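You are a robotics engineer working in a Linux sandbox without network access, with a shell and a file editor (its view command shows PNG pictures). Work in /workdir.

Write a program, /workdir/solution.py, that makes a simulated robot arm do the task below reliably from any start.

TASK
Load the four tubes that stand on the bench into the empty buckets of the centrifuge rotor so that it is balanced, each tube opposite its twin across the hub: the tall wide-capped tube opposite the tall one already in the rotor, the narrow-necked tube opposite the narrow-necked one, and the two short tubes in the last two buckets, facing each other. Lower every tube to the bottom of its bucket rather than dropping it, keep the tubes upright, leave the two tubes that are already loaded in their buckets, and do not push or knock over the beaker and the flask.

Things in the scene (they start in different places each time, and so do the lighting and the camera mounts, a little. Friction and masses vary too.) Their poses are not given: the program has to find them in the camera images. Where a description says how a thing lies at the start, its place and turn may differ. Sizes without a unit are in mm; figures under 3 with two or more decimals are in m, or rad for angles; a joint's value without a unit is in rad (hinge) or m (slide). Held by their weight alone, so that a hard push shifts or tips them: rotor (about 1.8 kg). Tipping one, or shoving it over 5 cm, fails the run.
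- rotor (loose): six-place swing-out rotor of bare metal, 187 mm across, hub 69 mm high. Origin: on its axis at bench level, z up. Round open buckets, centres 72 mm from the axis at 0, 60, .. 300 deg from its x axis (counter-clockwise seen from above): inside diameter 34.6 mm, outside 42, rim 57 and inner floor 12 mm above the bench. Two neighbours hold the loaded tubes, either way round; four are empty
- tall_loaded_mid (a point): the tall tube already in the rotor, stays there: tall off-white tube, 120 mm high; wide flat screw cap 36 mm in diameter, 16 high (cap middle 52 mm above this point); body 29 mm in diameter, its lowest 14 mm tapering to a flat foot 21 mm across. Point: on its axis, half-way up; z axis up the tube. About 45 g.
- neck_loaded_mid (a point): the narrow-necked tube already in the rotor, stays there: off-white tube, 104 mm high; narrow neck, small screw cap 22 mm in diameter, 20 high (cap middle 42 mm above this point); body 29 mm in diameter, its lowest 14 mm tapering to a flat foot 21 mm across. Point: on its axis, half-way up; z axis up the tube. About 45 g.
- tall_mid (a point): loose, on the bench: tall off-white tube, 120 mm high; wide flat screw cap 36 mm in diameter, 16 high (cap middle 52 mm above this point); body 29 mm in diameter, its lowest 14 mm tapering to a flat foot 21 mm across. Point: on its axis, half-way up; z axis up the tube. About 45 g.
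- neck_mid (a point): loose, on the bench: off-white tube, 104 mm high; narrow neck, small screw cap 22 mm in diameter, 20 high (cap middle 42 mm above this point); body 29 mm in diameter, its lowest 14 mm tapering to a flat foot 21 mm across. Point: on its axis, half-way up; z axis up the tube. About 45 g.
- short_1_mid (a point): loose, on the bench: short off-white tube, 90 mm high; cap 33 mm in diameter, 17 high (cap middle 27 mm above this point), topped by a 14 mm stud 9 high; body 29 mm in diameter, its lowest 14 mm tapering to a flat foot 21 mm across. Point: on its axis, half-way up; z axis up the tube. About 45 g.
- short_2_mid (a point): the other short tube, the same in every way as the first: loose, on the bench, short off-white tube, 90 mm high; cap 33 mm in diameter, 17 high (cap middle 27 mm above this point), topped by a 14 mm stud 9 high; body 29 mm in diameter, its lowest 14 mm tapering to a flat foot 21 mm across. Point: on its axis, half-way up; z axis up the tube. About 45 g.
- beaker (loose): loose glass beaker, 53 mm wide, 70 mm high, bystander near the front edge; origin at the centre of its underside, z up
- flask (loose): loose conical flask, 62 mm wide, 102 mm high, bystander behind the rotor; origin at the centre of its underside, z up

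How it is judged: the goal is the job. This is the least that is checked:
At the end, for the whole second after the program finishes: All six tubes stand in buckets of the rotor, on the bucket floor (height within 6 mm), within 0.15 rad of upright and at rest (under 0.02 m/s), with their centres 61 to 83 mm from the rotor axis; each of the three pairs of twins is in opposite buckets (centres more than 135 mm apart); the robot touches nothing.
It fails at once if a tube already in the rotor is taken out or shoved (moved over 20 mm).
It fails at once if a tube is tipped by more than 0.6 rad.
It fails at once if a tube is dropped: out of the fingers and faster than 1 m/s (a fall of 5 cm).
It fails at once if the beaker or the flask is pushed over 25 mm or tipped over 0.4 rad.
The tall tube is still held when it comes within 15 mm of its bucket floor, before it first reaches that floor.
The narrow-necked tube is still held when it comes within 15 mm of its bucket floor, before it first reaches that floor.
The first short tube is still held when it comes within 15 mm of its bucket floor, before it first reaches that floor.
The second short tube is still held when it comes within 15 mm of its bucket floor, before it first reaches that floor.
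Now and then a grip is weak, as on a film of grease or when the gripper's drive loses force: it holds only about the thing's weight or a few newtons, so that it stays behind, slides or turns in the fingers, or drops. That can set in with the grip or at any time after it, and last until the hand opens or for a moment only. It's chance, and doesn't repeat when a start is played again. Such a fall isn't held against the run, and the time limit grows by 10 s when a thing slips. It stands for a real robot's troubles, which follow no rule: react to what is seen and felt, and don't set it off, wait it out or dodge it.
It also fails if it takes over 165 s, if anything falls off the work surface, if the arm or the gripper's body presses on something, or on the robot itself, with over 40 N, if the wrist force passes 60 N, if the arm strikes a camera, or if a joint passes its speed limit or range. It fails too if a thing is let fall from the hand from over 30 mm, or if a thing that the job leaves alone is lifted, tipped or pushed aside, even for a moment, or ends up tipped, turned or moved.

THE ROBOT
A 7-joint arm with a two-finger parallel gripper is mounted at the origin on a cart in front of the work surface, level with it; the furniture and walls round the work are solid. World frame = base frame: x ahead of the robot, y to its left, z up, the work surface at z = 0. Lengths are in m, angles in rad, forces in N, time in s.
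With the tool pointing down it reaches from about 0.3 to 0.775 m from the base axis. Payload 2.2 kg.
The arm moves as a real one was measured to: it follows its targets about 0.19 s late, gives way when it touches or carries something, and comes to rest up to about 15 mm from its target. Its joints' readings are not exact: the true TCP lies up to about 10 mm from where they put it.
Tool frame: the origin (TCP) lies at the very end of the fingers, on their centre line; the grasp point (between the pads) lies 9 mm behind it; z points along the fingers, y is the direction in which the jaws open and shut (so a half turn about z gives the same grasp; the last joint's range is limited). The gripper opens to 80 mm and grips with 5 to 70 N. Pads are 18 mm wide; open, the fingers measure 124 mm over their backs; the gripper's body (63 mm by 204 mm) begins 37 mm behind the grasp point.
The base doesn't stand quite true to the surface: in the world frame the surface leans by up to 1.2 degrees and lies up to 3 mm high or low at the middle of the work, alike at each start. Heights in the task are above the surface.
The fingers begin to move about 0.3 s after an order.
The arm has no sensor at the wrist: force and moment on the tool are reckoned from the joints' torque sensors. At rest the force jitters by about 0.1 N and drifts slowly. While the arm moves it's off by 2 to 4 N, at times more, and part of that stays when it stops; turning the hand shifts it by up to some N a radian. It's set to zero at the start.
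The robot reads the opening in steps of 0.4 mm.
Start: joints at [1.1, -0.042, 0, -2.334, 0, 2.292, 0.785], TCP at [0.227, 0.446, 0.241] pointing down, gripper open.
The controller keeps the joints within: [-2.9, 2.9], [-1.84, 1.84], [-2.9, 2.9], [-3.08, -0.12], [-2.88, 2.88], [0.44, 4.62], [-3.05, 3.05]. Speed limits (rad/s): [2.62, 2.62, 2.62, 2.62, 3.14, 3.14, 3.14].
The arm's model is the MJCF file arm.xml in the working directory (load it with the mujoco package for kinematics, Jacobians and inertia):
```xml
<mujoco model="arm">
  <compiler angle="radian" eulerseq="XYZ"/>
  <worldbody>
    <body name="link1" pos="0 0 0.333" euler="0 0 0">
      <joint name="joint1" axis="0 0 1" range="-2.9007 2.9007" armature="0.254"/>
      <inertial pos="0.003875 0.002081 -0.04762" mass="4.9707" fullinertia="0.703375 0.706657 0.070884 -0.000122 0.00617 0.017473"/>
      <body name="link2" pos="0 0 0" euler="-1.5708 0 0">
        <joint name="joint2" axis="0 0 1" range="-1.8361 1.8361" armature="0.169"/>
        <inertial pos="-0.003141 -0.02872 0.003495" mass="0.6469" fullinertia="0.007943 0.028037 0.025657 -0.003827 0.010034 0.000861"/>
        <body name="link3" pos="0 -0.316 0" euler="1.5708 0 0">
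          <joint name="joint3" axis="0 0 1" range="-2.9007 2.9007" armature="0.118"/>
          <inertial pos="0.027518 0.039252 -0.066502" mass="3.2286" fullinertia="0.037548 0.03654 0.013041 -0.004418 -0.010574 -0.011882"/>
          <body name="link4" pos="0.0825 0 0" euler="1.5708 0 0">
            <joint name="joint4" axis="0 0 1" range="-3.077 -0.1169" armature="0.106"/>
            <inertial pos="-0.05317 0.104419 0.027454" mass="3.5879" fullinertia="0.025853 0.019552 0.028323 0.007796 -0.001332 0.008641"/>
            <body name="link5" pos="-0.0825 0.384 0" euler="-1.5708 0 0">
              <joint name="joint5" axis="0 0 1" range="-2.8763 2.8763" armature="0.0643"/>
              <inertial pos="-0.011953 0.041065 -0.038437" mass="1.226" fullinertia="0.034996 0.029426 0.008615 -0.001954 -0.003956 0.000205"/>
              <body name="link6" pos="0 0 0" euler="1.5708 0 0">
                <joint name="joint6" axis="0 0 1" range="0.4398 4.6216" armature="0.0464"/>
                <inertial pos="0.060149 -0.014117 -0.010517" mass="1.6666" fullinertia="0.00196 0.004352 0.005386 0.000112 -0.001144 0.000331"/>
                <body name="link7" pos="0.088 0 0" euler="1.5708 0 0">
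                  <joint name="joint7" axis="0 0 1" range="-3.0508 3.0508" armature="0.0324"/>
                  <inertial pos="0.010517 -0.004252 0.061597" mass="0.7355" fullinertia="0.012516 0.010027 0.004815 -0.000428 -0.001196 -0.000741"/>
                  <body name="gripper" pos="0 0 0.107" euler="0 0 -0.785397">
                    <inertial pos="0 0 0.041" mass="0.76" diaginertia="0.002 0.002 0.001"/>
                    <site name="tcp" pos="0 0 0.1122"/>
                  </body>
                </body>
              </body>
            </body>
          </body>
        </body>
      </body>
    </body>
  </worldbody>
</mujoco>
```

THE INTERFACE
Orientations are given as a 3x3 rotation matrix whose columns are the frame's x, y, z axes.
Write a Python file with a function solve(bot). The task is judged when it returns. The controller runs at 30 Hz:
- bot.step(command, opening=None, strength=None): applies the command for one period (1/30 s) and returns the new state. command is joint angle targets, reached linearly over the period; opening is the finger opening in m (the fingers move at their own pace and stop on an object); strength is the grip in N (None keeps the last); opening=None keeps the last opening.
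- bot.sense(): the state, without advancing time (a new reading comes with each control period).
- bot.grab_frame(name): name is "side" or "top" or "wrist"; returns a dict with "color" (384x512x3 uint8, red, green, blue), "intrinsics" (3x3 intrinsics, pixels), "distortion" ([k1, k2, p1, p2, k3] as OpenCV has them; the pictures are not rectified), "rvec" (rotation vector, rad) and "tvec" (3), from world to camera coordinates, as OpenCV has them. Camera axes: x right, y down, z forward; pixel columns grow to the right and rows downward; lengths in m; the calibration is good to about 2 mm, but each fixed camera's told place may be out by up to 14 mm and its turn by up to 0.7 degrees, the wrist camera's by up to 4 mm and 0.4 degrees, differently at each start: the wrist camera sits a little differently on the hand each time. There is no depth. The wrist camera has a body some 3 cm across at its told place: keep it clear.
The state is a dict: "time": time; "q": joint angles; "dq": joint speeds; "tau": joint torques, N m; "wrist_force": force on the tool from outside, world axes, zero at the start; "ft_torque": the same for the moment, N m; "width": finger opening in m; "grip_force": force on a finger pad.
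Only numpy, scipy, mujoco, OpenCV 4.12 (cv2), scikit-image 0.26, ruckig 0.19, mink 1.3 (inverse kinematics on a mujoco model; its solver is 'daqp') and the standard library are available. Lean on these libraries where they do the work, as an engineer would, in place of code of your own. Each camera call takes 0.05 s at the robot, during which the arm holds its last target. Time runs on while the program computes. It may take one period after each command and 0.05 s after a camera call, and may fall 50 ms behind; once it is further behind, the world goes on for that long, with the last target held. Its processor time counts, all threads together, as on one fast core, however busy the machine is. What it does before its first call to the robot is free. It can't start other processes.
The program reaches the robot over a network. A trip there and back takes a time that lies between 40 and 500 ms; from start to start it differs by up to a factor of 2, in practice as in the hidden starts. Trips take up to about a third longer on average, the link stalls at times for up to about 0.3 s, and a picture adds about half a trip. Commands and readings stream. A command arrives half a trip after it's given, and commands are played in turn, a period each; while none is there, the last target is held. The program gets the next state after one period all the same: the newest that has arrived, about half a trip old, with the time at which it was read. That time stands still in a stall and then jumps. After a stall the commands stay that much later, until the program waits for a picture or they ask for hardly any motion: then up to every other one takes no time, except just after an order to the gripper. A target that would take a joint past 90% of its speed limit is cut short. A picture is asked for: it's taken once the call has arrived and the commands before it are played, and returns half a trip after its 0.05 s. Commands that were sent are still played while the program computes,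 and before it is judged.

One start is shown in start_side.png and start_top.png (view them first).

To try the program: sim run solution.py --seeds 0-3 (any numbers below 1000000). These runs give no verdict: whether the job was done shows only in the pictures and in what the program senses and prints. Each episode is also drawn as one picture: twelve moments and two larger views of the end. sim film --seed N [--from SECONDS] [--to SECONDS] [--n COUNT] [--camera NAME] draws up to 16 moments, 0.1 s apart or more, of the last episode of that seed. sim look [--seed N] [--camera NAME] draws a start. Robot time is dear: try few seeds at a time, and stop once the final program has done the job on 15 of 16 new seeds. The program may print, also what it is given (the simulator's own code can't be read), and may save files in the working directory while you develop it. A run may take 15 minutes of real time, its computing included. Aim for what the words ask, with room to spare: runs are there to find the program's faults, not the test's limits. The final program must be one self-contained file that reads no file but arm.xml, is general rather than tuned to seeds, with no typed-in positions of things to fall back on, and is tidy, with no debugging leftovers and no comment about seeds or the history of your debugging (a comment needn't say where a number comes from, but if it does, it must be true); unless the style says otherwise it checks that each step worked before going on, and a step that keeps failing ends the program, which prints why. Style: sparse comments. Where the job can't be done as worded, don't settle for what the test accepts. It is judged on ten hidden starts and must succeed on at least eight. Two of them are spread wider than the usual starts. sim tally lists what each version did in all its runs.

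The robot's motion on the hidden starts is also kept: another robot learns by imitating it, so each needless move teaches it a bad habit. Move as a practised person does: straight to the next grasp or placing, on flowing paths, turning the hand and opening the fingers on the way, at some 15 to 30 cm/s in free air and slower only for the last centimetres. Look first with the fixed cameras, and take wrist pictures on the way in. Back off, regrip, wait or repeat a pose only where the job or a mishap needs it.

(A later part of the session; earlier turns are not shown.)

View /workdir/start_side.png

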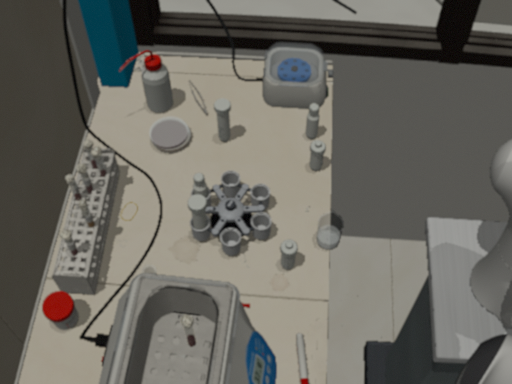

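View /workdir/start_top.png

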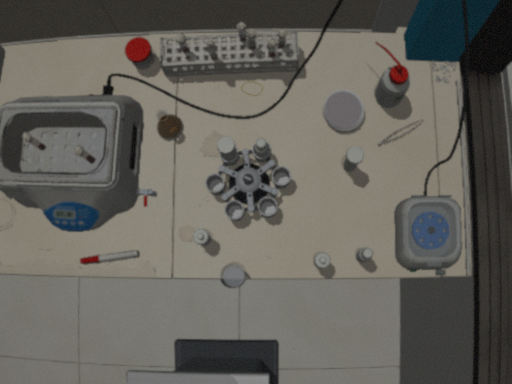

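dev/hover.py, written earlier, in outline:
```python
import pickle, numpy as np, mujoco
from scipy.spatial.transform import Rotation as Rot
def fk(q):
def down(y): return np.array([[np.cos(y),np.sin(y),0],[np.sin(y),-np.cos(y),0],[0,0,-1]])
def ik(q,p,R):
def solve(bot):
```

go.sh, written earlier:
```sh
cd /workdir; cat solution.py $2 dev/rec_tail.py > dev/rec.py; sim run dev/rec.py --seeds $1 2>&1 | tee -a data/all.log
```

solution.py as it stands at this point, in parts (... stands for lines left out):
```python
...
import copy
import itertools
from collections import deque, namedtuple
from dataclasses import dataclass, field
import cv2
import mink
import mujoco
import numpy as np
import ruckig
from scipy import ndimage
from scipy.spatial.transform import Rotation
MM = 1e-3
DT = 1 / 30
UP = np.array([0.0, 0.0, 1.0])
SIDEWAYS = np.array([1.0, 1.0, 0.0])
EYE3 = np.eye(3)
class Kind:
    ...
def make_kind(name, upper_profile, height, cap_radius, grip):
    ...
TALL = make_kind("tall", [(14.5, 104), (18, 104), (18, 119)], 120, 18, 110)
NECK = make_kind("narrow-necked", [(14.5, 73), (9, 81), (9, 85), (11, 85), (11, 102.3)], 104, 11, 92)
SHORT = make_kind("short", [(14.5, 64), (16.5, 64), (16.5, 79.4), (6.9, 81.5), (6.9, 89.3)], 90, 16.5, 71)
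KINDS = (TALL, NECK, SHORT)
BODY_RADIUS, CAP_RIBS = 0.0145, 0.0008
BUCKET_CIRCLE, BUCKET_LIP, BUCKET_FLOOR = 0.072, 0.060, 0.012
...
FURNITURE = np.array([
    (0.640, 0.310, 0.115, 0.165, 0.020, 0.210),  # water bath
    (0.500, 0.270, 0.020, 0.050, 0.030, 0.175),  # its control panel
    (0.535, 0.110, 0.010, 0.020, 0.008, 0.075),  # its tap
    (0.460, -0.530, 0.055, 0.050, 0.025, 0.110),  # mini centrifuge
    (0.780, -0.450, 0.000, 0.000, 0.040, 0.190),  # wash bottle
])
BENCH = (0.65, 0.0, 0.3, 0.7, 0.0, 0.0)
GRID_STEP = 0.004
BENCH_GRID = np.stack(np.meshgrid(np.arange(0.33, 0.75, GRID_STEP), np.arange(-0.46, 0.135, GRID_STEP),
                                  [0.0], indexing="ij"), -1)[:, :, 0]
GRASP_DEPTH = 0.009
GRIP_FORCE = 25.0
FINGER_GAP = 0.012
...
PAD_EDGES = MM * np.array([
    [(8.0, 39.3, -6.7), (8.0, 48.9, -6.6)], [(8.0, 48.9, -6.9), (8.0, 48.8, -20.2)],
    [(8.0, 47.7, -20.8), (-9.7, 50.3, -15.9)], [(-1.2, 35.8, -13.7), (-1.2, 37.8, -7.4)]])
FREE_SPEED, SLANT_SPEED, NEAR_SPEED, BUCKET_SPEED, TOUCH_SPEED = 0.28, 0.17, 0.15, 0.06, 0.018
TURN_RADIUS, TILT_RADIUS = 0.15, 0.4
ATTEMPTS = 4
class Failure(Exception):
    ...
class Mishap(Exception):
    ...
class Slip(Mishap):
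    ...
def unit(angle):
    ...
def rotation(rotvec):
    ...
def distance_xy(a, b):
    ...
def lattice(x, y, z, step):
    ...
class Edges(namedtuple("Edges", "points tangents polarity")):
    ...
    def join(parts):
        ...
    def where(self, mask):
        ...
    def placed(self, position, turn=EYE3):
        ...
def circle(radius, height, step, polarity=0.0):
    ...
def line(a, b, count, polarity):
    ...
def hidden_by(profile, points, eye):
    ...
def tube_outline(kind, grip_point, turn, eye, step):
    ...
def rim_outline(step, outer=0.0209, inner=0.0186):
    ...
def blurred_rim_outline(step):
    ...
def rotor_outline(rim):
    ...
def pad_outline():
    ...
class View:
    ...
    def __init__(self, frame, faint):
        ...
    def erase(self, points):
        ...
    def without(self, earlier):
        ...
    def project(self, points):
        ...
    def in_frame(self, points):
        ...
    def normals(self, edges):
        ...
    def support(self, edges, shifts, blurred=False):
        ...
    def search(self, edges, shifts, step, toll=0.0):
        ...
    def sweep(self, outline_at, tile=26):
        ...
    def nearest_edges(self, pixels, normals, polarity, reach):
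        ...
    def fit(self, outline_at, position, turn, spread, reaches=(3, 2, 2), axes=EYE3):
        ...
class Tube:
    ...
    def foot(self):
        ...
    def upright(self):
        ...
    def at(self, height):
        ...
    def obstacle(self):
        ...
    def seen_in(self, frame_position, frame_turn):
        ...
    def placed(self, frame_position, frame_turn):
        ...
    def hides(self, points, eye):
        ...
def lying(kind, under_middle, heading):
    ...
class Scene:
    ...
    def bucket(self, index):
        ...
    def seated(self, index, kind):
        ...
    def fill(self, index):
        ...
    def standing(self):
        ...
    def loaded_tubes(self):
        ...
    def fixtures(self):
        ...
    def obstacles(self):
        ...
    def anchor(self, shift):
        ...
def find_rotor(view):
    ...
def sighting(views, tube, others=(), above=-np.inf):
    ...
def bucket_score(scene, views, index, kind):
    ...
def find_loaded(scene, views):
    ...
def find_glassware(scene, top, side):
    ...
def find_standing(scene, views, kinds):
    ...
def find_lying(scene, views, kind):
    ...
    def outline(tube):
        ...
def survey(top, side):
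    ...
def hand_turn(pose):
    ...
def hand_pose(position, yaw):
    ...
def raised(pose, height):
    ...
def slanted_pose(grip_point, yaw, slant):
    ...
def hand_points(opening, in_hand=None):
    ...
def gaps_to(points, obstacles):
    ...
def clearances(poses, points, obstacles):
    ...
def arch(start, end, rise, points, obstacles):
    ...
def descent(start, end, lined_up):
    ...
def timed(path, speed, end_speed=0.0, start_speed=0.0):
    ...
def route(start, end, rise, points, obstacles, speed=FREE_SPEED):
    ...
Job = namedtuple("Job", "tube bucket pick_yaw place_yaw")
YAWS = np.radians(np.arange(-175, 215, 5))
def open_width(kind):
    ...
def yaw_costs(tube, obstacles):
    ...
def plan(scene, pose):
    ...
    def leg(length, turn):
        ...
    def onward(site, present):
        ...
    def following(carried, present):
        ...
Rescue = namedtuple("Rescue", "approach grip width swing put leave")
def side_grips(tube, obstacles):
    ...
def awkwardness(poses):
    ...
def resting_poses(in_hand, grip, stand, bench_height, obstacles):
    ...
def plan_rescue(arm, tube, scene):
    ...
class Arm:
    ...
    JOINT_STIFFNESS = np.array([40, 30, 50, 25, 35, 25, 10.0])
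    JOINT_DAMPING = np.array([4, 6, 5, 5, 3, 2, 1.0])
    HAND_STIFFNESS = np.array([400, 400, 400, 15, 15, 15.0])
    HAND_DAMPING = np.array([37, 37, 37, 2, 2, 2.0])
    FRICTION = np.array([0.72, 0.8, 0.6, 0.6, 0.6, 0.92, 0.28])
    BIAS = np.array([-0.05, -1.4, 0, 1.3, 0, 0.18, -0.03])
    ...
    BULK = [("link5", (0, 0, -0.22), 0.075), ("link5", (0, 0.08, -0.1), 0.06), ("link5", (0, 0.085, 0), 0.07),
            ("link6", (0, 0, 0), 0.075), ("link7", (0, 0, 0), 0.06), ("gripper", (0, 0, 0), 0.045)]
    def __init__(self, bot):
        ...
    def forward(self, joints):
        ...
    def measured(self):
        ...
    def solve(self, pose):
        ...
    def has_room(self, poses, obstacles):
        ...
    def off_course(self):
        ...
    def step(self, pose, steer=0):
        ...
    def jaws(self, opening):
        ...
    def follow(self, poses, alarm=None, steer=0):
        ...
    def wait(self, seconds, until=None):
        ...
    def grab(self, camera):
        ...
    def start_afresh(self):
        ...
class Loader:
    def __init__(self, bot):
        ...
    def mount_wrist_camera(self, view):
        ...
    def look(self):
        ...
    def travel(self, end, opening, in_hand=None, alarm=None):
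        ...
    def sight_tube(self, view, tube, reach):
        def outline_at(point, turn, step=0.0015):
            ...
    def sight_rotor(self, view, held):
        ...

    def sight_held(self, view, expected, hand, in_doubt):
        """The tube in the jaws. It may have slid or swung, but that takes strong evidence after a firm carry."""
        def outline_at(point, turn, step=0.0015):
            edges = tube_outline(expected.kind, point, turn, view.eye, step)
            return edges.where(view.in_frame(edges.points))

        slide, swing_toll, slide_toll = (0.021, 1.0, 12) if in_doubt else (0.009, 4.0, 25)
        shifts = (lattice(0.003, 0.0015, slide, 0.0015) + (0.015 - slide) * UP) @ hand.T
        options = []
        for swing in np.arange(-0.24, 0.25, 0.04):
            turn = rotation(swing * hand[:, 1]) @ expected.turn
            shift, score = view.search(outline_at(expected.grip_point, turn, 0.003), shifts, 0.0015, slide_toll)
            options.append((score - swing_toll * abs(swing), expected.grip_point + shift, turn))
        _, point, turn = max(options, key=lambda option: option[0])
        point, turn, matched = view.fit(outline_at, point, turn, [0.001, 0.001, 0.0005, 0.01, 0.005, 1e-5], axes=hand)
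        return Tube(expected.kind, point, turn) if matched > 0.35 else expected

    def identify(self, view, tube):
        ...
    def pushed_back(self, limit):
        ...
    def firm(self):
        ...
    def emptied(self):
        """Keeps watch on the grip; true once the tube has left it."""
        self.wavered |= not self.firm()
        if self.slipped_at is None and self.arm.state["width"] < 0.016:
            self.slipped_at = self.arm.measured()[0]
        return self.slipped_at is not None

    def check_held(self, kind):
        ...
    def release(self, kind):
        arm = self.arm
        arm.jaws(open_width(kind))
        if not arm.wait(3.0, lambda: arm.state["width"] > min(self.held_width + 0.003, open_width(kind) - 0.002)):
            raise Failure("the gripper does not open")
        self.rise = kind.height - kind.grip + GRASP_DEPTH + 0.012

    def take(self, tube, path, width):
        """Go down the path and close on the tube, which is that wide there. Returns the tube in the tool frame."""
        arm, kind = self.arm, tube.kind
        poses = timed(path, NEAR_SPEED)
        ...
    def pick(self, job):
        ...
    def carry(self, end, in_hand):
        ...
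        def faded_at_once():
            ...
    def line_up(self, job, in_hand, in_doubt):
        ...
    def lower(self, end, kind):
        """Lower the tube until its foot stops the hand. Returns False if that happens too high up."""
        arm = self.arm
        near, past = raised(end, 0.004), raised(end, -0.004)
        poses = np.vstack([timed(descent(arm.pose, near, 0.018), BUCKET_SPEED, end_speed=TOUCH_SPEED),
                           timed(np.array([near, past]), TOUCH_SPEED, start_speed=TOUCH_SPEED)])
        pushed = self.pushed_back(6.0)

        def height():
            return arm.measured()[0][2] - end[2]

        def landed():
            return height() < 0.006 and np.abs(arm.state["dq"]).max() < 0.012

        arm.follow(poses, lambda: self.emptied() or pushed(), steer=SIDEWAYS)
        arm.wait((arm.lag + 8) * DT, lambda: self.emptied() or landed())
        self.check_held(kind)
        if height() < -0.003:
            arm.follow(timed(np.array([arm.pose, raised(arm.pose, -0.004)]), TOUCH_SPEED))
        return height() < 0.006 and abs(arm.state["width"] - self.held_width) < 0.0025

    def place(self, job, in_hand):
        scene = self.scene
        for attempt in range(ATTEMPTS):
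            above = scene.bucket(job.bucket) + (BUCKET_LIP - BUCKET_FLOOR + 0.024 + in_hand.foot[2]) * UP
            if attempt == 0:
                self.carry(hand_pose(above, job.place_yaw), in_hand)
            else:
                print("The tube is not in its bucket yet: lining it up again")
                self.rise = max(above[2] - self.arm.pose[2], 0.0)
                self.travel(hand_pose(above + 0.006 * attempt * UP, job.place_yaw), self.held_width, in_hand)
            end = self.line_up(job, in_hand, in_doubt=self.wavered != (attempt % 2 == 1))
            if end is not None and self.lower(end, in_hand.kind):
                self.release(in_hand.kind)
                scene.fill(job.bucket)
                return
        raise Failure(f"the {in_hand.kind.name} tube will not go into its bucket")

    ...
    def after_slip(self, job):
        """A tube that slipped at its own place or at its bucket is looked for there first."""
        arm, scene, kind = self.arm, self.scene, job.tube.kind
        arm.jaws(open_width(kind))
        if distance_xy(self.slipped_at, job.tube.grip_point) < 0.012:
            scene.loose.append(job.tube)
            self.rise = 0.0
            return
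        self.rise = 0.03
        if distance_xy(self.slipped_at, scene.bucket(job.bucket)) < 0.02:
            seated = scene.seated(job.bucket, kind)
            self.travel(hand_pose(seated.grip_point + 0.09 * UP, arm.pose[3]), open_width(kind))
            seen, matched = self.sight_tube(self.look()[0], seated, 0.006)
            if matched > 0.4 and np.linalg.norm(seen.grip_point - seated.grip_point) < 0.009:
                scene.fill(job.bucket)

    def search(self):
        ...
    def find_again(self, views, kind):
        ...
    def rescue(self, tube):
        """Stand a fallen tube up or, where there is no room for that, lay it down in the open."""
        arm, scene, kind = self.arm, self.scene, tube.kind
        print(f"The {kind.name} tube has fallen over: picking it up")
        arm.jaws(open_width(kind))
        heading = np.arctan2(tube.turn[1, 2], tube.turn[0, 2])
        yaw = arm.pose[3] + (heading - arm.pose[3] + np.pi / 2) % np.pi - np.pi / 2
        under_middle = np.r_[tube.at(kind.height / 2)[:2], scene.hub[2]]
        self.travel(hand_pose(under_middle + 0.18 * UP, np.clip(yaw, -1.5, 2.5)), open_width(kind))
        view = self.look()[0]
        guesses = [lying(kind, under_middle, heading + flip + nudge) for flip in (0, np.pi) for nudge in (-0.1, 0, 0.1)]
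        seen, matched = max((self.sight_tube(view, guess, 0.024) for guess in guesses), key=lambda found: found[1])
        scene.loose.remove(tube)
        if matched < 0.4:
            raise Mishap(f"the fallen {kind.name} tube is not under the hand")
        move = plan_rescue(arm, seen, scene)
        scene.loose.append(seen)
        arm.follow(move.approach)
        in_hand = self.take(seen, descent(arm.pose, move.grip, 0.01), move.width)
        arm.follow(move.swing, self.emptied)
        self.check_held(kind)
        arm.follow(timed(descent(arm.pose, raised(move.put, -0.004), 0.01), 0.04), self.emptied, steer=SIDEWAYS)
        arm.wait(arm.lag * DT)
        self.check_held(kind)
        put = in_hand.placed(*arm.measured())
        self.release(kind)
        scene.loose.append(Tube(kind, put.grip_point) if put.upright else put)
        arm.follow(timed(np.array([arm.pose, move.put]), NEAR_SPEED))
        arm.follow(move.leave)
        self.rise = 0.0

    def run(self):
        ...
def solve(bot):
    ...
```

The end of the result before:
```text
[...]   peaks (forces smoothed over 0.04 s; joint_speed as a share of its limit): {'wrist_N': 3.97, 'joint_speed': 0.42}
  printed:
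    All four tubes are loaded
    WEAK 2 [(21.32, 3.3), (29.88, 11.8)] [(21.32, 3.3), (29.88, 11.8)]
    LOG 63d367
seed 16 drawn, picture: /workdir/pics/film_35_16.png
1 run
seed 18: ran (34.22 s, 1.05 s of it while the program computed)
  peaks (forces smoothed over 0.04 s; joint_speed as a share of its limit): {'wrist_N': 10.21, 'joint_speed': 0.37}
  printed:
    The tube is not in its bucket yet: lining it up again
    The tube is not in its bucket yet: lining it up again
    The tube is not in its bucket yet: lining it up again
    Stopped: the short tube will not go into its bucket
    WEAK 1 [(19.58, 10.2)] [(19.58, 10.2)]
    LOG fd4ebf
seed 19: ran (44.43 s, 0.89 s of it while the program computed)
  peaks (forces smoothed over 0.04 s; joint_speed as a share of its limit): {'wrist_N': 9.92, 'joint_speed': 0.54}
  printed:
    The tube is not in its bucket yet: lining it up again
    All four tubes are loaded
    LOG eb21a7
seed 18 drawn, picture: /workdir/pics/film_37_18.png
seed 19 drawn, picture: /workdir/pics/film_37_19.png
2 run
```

```bash
cd /workdir && cat dev/show.py; python dev/show.py fd4ebf
```

View /workdir/pics/film_37_18.png

View /tmp/m.png

```text
import sys,pickle;sys.path.insert(0,'.');sys.path.insert(0,'dev')
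from solution import *
from plot import plot
from hover import fk
L=pickle.load(open(f'data/run_{sys.argv[1]}.pkl','rb'))
st=[s for s in L['steps'] if s[3] is not None]
t=np.array([s[2]['time'] for s in st]);ref=np.array([s[3] for s in st]);P=[fk(s[2]['q']) for s in st];p=np.array([a for a,b in P]);tilt=np.array([b[:2,2] for a,b in P])
F=np.array([s[2]['wrist_force'] for s in st]);lag=st[0][4][1];i=np.arange(len(t))/30;print('lag',lag)
e=np.zeros_like(p);e[lag:]=p[lag:]-ref[:-lag,:3]
q=np.array([s[2]['q'] for s in st])
plot([('z',[(i,ref[:,2]),(i,p[:,2])]),('speed',[(i[1:],np.linalg.norm(np.diff(ref[:,:3],axis=0),axis=1)*30)]),('err',[(i,np.clip(e[:,k]*1e3,-8,8)) for k in range(3)]),('trim',[(i,np.array([s[4][0][k]*1e3 for s in st])) for k in range(3)]),('tilt,q3,q5',[(i,np.clip(a,-.04,.04)) for a in (tilt[:,0],tilt[:,1],q[:,2],q[:,4])]),('F',[(i,F[:,k]) for k in range(3)]),('w',[(i,[s[2]['width']*1e3 for s in st]),(i,[s[2]['grip_force'] for s in st])])],'/tmp/p.png')
ims=[]
for k,(n,f,_,s) in enumerate(L['frames']):
    if k<3: continue
    I=(255*(cv2.resize(f['color'][...,::-1],None,fx=1.3,fy=1.3,interpolation=cv2.INTER_CUBIC)/255.)**.7).astype(np.uint8);v=View(f,1.5)
    for fit in L['fits']:
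        if fit[0]==k:
            v.eye=fit[1]
            for u in (v.project(fit[6][0])+.5)*1.3-.5: cv2.circle(I,tuple((u*8).astype(int)),5,(0,255,0),-1,cv2.LINE_AA,3)
    cv2.putText(I,f'{k} {n} t={s["time"]:.1f}',(5,15),0,.5,(0,0,255));ims.append(I)
if len(sys.argv)>2: ims=[ims[int(k)-3] for k in sys.argv[2:]]
ims+=[ims[0]*0]*(-len(ims)%3)
cv2.imwrite('/tmp/m.png',np.vstack([np.hstack(ims[i:i+3]) for i in range(0,len(ims),3)]))
lag 12
```

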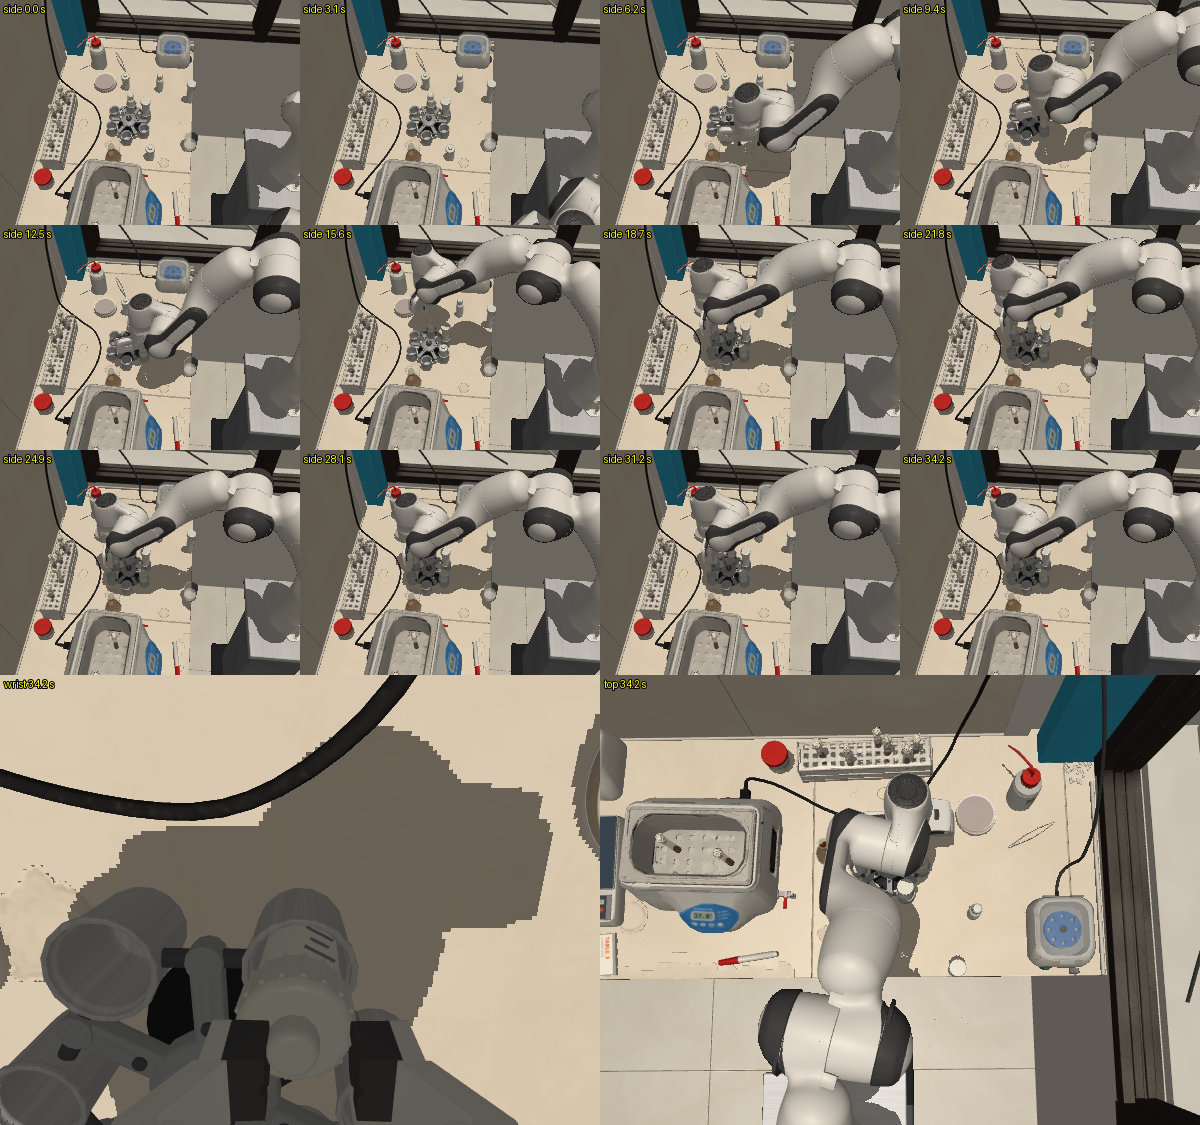

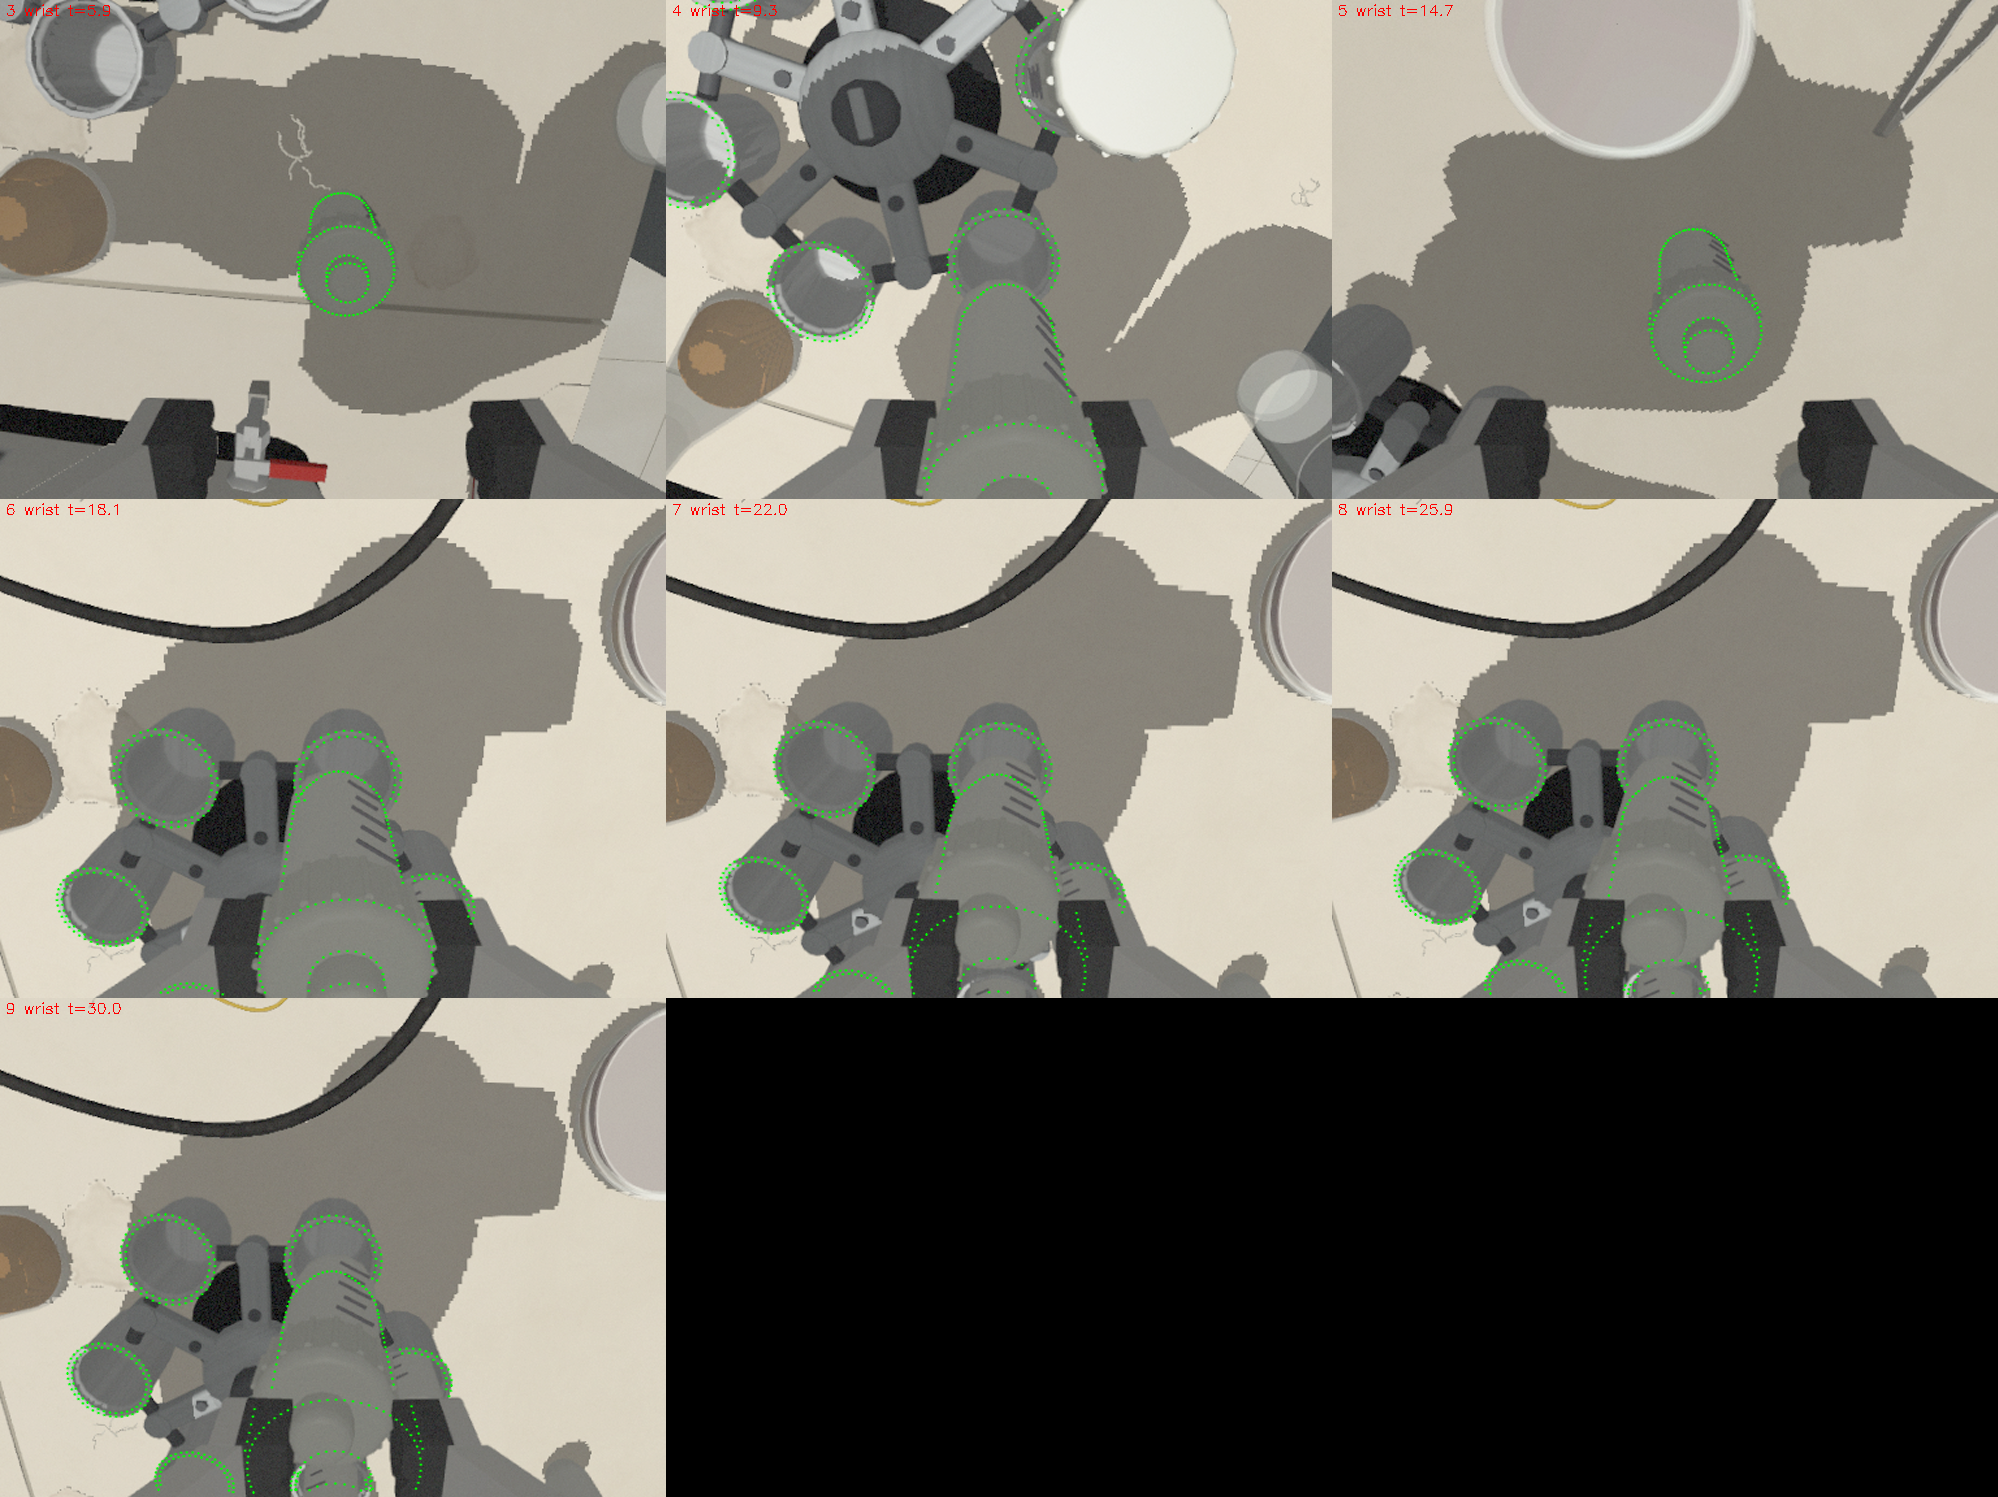

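```bash
cd /workdir && cat > /tmp/tr.py <<'EOF'
import sys,pickle;sys.path.insert(0,'.');sys.path.insert(0,'dev')
import numpy as np
from hover import fk
L=pickle.load(open(f'data/run_{sys.argv[1]}.pkl','rb'))
a,b=map(float,sys.argv[2:4])
for s in L['steps'][::int(sys.argv[4]) if len(sys.argv)>4 else 2]:
    st=s[2]
    if a<=st['time']<=b and s[3] is not None:
        print(f"{st['time']:.2f} ref {s[3][2]*1e3:.1f} z {fk(st['q'])[0][2]*1e3:.1f} w {st['width']*1e3:.1f} g {st['grip_force']:.1f} F {np.round(st['wrist_force'],1)}", s[1] or '')
EOF
python /tmp/tr.py fd4ebf 18.2 25 3; echo; python dev/show.py eb21a7; python - <<'EOF'
import pickle
L=pickle.load(open('/workdir/data/run_eb21a7.pkl','rb'))
print([(f[0],round(f[3]['time'],1)) for f in L['frames']])
EOF
```

View /tmp/m.png

```text
18.32 ref 147.7 z 148.3 w 32.4 g 25.0 F [3.3 0.  1.1] 
18.42 ref 144.2 z 148.3 w 32.4 g 25.0 F [ 3.4 -0.1  1.1] 
18.52 ref 138.7 z 148.3 w 32.4 g 25.0 F [ 3.5 -0.1  1.2] 
18.62 ref 132.9 z 148.3 w 32.4 g 25.0 F [ 3.4 -0.1  1.3] {'opening': 0.038369999999999994, 'strength': 25.0}
18.72 ref 127.0 z 147.2 w 32.4 g 25.0 F [3.2 0.8 1.6] 
18.81 ref 121.0 z 143.0 w 32.4 g 25.0 F [3.4 2.  1.8] 
18.92 ref 115.1 z 136.1 w 32.4 g 25.0 F [3.  1.8 1.1] 
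19.02 ref 109.2 z 129.9 w 32.4 g 25.0 F [2.3 2.2 2. ] 
19.12 ref 103.3 z 123.9 w 32.4 g 25.0 F [3.1 0.5 0.9] 
19.21 ref 97.3 z 118.6 w 33.9 g 0.0 F [1.3 0.8 1.1] 
19.31 ref 91.4 z 113.0 w 37.8 g 0.0 F [ 2.4 -0.2  1.5] 
19.42 ref 85.5 z 107.0 w 38.2 g 0.0 F [2.8 0.2 1.3] 
19.52 ref 81.3 z 101.1 w 37.8 g 0.0 F [3.  0.8 0.7] 
19.62 ref 79.4 z 97.2 w 30.8 g 6.0 F [ 0.1  1.8 11.4] 
19.72 ref 78.3 z 97.3 w 22.6 g 26.0 F [1.9 0.8 7.2] 
19.82 ref 78.0 z 97.4 w 22.2 g 26.7 F [0.3 2.6 8.9] 
19.92 ref 78.0 z 97.4 w 22.2 g 26.6 F [0.3 2.3 8.7] 
20.02 ref 78.0 z 97.3 w 22.2 g 27.1 F [0.5 2.7 9.8] 
20.12 ref 78.0 z 97.3 w 22.2 g 27.1 F [ 0.5  2.3 10.1] 
20.22 ref 78.0 z 97.3 w 22.2 g 27.2 F [ 0.5  2.3 10.3] 
20.32 ref 78.0 z 97.3 w 22.2 g 27.2 F [ 0.7  2.2 10.3] 
20.41 ref 78.0 z 97.3 w 22.2 g 27.2 F [ 0.8  2.4 10.3] 
20.52 ref 78.1 z 97.3 w 22.2 g 27.2 F [ 0.7  2.4 10.4] 
20.62 ref 79.1 z 97.3 w 22.2 g 27.2 F [ 0.7  2.3 10.4] 
20.71 ref 84.0 z 97.3 w 22.2 g 27.2 F [ 0.7  2.3 10.4] 
20.80 ref 95.5 z 97.3 w 22.2 g 27.2 F [ 0.7  2.3 10.3] 
20.92 ref 113.0 z 97.3 w 22.2 g 27.2 F [0.7 2.3 9.8] 
21.02 ref 133.1 z 97.6 w 22.2 g 27.4 F [1.3 1.8 4.6] 
21.12 ref 151.8 z 98.3 w 22.2 g 25.6 F [ 2.9  1.7 -1.5] 
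21.21 ref 160.3 z 102.8 w 22.2 g 25.6 F [ 1.9  0.4 -3.2] 
21.31 ref 157.0 z 116.0 w 22.2 g 25.6 F [ 3.1  0.7 -2.7] 
21.42 ref 155.1 z 136.9 w 22.2 g 25.6 F [ 1.8  0.8 -2.3] 
21.52 ref 154.9 z 156.0 w 22.2 g 25.6 F [2.  0.3 0.8] 
22.15 ref 154.1 z 154.2 w 22.2 g 25.6 F [3.  1.1 0.5] 
22.25 ref 151.4 z 154.2 w 22.2 g 25.6 F [3.  1.  0.3] 
22.35 ref 145.9 z 154.2 w 22.2 g 25.6 F [2.8 0.8 0.5] 
22.45 ref 140.0 z 154.3 w 22.2 g 25.6 F [2.9 0.9 0.5] 
22.55 ref 134.1 z 153.8 w 22.2 g 25.6 F [3.  1.3 0.7] 
22.63 ref 128.1 z 150.8 w 22.2 g 25.6 F [3.5 0.4 1.2] 
22.75 ref 122.2 z 143.2 w 22.2 g 25.6 F [2.4 1.  0.3] 
22.85 ref 116.3 z 136.6 w 22.2 g 25.6 F [2.  0.2 1.4] 
22.94 ref 110.3 z 130.9 w 22.2 g 25.6 F [2.7 0.6 0.7] 
23.05 ref 104.4 z 124.5 w 22.2 g 25.6 F [3.1 1.2 0.5] 
23.15 ref 98.4 z 118.7 w 22.2 g 25.6 F [2.3 0.4 0.8] 
23.25 ref 92.5 z 112.9 w 22.2 g 25.6 F [2.7 1.3 0.5] 
23.35 ref 86.6 z 107.0 w 22.2 g 25.6 F [1.9 1.5 1.3] 
23.45 ref 82.4 z 101.0 w 22.2 g 25.6 F [ 2.4 -0.1  1.6] 
23.55 ref 80.5 z 97.6 w 22.2 g 26.2 F [2.7 1.9 1.8] 
23.65 ref 79.4 z 97.4 w 22.2 g 28.2 F [0.2 2.  7. ] 
23.75 ref 79.1 z 97.4 w 22.2 g 29.1 F [0.6 2.3 8.9] 
23.85 ref 79.1 z 97.4 w 22.2 g 28.9 F [0.7 2.1 8.6] 
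23.94 ref 79.1 z 97.4 w 22.2 g 29.5 F [0.3 2.1 9.7] 
24.05 ref 79.1 z 97.4 w 22.2 g 29.5 F [0.5 1.9 9.6] 
24.15 ref 79.1 z 97.4 w 22.2 g 29.6 F [0.5 1.9 9.8] 
24.25 ref 79.1 z 97.4 w 22.2 g 29.6 F [0.4 2.  9.7] 
24.34 ref 79.1 z 97.4 w 22.2 g 29.6 F [0.6 1.9 9.7] 
24.45 ref 79.2 z 97.4 w 22.2 g 29.6 F [0.6 2.1 9.8] 
24.55 ref 80.3 z 97.4 w 22.2 g 29.6 F [0.5 2.  9.7] 
24.65 ref 85.5 z 97.4 w 22.2 g 29.6 F [0.5 1.9 9.7] 
24.75 ref 97.4 z 97.4 w 22.2 g 29.6 F [0.6 1.8 9.8] 
24.85 ref 115.2 z 97.4 w 22.2 g 29.6 F [0.7 1.9 9.2] 
24.95 ref 135.0 z 97.6 w 22.2 g 27.5 F [1.9 1.1 4.1] 

lag 11
[('wrist', 0.3), ('top', 0.7), ('side', 1.1), ('wrist', 4.8), ('wrist', 9.2), ('wrist', 14.4), ('wrist', 18.5), ('wrist', 22.3), ('wrist', 26.9), ('wrist', 30.9), ('wrist', 35.8), ('wrist', 39.5)]
```

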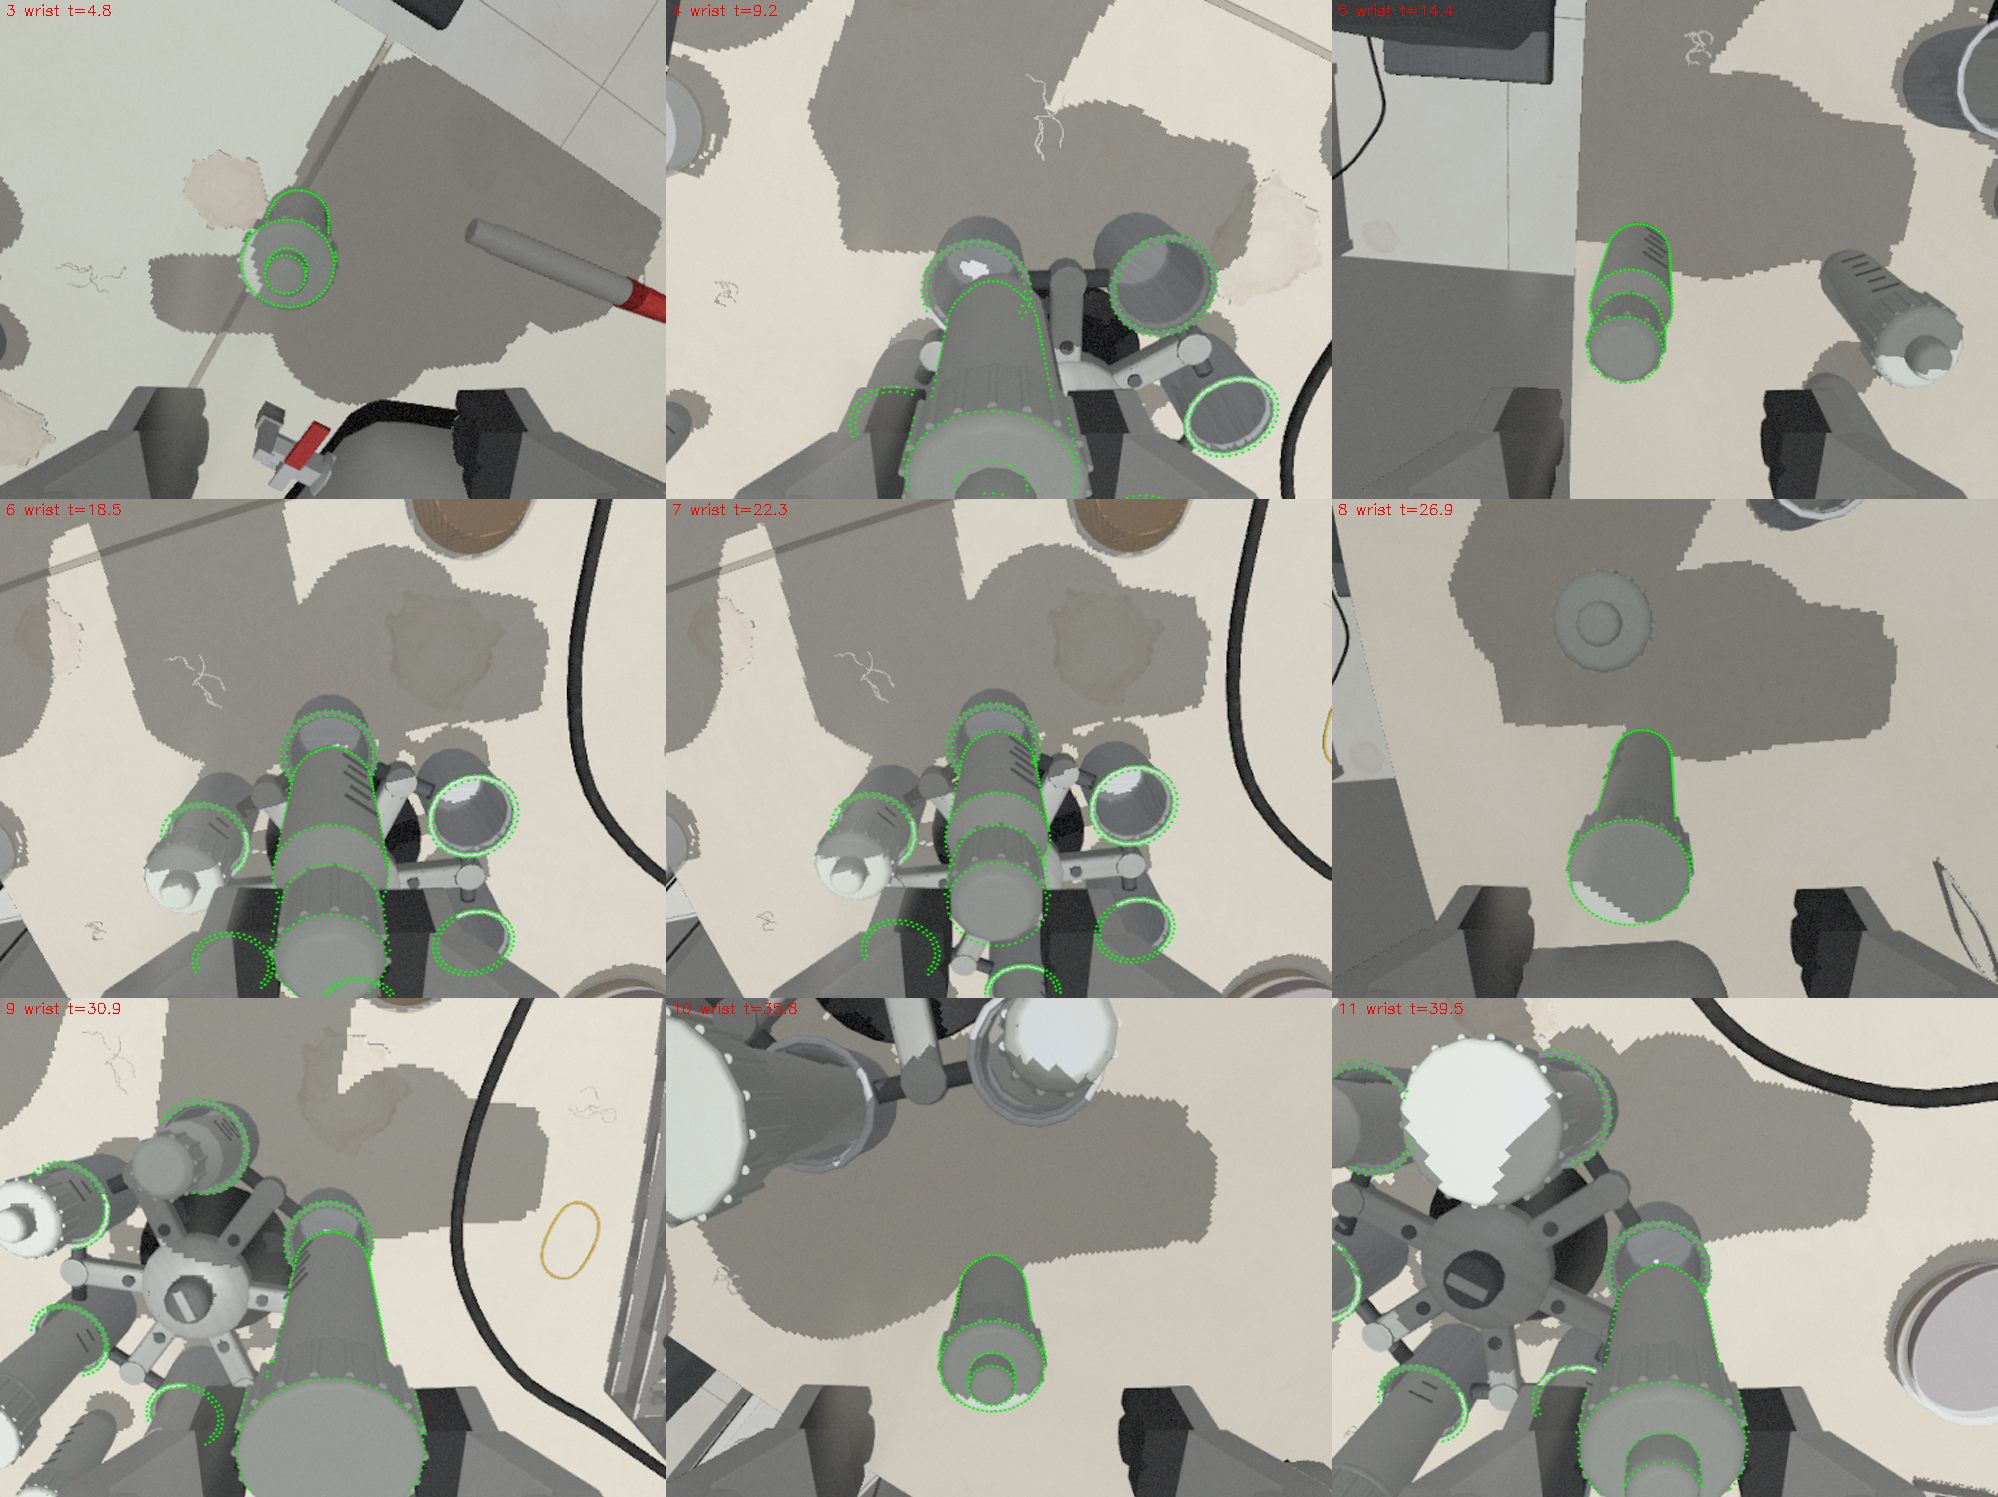

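```bash
cd /workdir && python - <<'EOF'
s = open('solution.py').read()
def rep(a, b):
    global s
    assert s.count(a) == 1, (s.count(a), a)
    s = s.replace(a, b)
rep('''        slide, swing_toll, slide_toll = (0.021, 1.0, 12) if in_doubt else (0.009, 4.0, 25)
        shifts = (lattice(0.003, 0.0015, slide, 0.0015) + (0.015 - slide) * UP) @ hand.T
''', '''        (up, down), swing_toll, slide_toll = ((0.027, 0.021), 1.0, 12) if in_doubt else ((0.003, 0.015), 4.0, 25)
        shifts = (lattice(0.003, 0.0015, (down + up) / 2, 0.0015) + (down - up) / 2 * UP) @ hand.T
''')
rep('''        self.wavered |= not self.firm()
        if self.slipped_at is None and self.arm.state["width"] < 0.016:''',
'''        width = self.arm.state["width"]
        self.wavered |= not self.firm() or abs(width - self.held_width) > 0.0015
        if self.slipped_at is None and width < 0.016:''')
rep('''        self.check_held(kind)
        if height() < -0.003:
            arm.follow(timed(np.array([arm.pose, raised(arm.pose, -0.004)]), TOUCH_SPEED))
        return height() < 0.006 and abs(arm.state["width"] - self.held_width) < 0.0025
''', '''        self.check_held(kind)
        # A tube that catches on the rim rides up until the pads hold its body; one that slides down lands early.
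        if abs(arm.state["width"] - 2 * BODY_RADIUS) < 0.0015 and height() > 0.006:
            return False
        if self.wavered and 0.006 <= height() < 0.028:
            self.slipped_at = arm.measured()[0]
            raise Slip(f"the {kind.name} tube slid down in the fingers")
        if height() < -0.003:
            arm.follow(timed(np.array([arm.pose, raised(arm.pose, -0.004)]), TOUCH_SPEED))
        return height() < 0.006
''')
rep('''in_doubt=self.wavered != (attempt % 2 == 1))''', '''in_doubt=attempt % 2 == 1 if attempt else self.wavered)''')
rep('''        arm.jaws(open_width(kind))
        if distance_xy(self.slipped_at, job.tube.grip_point) < 0.012:
            scene.loose.append(job.tube)
            self.rise = 0.0
            return
        self.rise = 0.03
        if distance_xy(self.slipped_at, scene.bucket(job.bucket)) < 0.02:
            seated = scene.seated(job.bucket, kind)
''', '''        if distance_xy(self.slipped_at, job.tube.grip_point) < 0.012:
            scene.loose.append(job.tube)
            self.rise = 0.0
        elif distance_xy(self.slipped_at, scene.bucket(job.bucket)) > 0.02:
            self.rise = 0.03
        else:
            self.release(kind)
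            seated = scene.seated(job.bucket, kind)
''')
open('solution.py','w').write(s)
EOF
sed -n '/def lower/,/def search/p' solution.py
cat > dev/drop_bucket.py <<'EOF'


# test only: let go of tubes while they are being lowered into their buckets
_lower = Loader.lower
def lower(self, end, kind, calls=[]):
    calls.append(1)
    when = {2: (12, 22), 3: (1, 8), 4: (7, 14)}.get(len(calls))
    if not when: return _lower(self, end, kind)
    arm = self.arm; step = arm.step; n = [0]
    def st(*a, **k):
        n[0] += 1
        if n[0] == when[0]: arm.jaws(self.held_width + .006)
        if n[0] == when[1]: arm.jaws(0.0)
        step(*a, **k)
    arm.step = st
    try: return _lower(self, end, kind)
    finally: del arm.step
Loader.lower = lower
EOF
bash dev/go.sh 18 dev/drop_bucket.py
```

```text
    def lower(self, end, kind):
        """Lower the tube until its foot stops the hand. Returns False if that happens too high up."""
        arm = self.arm
        near, past = raised(end, 0.004), raised(end, -0.004)
        poses = np.vstack([timed(descent(arm.pose, near, 0.018), BUCKET_SPEED, end_speed=TOUCH_SPEED),
                           timed(np.array([near, past]), TOUCH_SPEED, start_speed=TOUCH_SPEED)])
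        pushed = self.pushed_back(6.0)

        def height():
            return arm.measured()[0][2] - end[2]

        def landed():
            return height() < 0.006 and np.abs(arm.state["dq"]).max() < 0.012

        arm.follow(poses, lambda: self.emptied() or pushed(), steer=SIDEWAYS)
        arm.wait((arm.lag + 8) * DT, lambda: self.emptied() or landed())
        self.check_held(kind)
        # A tube that catches on the rim rides up until the pads hold its body; one that slides down lands early.
        if abs(arm.state["width"] - 2 * BODY_RADIUS) < 0.0015 and height() > 0.006:
            return False
        if self.wavered and 0.006 <= height() < 0.028:
            self.slipped_at = arm.measured()[0]
            raise Slip(f"the {kind.name} tube slid down in the fingers")
        if height() < -0.003:
            arm.follow(timed(np.array([arm.pose, raised(arm.pose, -0.004)]), TOUCH_SPEED))
        return height() < 0.006

    def place(self, job, in_hand):
        scene = self.scene
        for attempt in range(ATTEMPTS):
            above = scene.bucket(job.bucket) + (BUCKET_LIP - BUCKET_FLOOR + 0.024 + in_hand.foot[2]) * UP
            if attempt == 0:
                self.carry(hand_pose(above, job.place_yaw), in_hand)
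            else:
                print("The tube is not in its bucket yet: lining it up again")
                self.rise = max(above[2] - self.arm.pose[2], 0.0)
                self.travel(hand_pose(above + 0.006 * attempt * UP, job.place_yaw), self.held_width, in_hand)
            end = self.line_up(job, in_hand, in_doubt=attempt % 2 == 1 if attempt else self.wavered)
            if end is not None and self.lower(end, in_hand.kind):
                self.release(in_hand.kind)
                scene.fill(job.bucket)
                return
        raise Failure(f"the {in_hand.kind.name} tube will not go into its bucket")

    # ------------------------------------------------------------ after a slip

    def after_slip(self, job):
        """A tube that slipped at its own place or at its bucket is looked for there first."""
        arm, scene, kind = self.arm, self.scene, job.tube.kind
        if distance_xy(self.slipped_at, job.tube.grip_point) < 0.012:
            scene.loose.append(job.tube)
            self.rise = 0.0
        elif distance_xy(self.slipped_at, scene.bucket(job.bucket)) > 0.02:
            self.rise = 0.03
        else:
            self.release(kind)
            seated = scene.seated(job.bucket, kind)
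            self.travel(hand_pose(seated.grip_point + 0.09 * UP, arm.pose[3]), open_width(kind))
            seen, matched = self.sight_tube(self.look()[0], seated, 0.006)
            if matched > 0.4 and np.linalg.norm(seen.grip_point - seated.grip_point) < 0.009:
                scene.fill(job.bucket)

    def search(self):
seed 18: ran (39.91 s, 2.63 s of it while the program computed)
  peaks (forces smoothed over 0.04 s; joint_speed as a share of its limit): {'wrist_N': 10.0, 'joint_speed': 0.36}
  printed:
    Mishap: the short tube slid down in the fingers
    Mishap: the narrow-necked tube slipped out of the fingers
    Stopped: the narrow-necked tube is nowhere on the open bench
    WEAK 127 [(9.27, 7.1), (9.3, 7.1), (9.33, 7.1)] [(31.59, 1.7), (31.62, 0.6)]
    LOG fd4ebf
seed 18 drawn, picture: /workdir/pics/film_38_18.png
1 run
```

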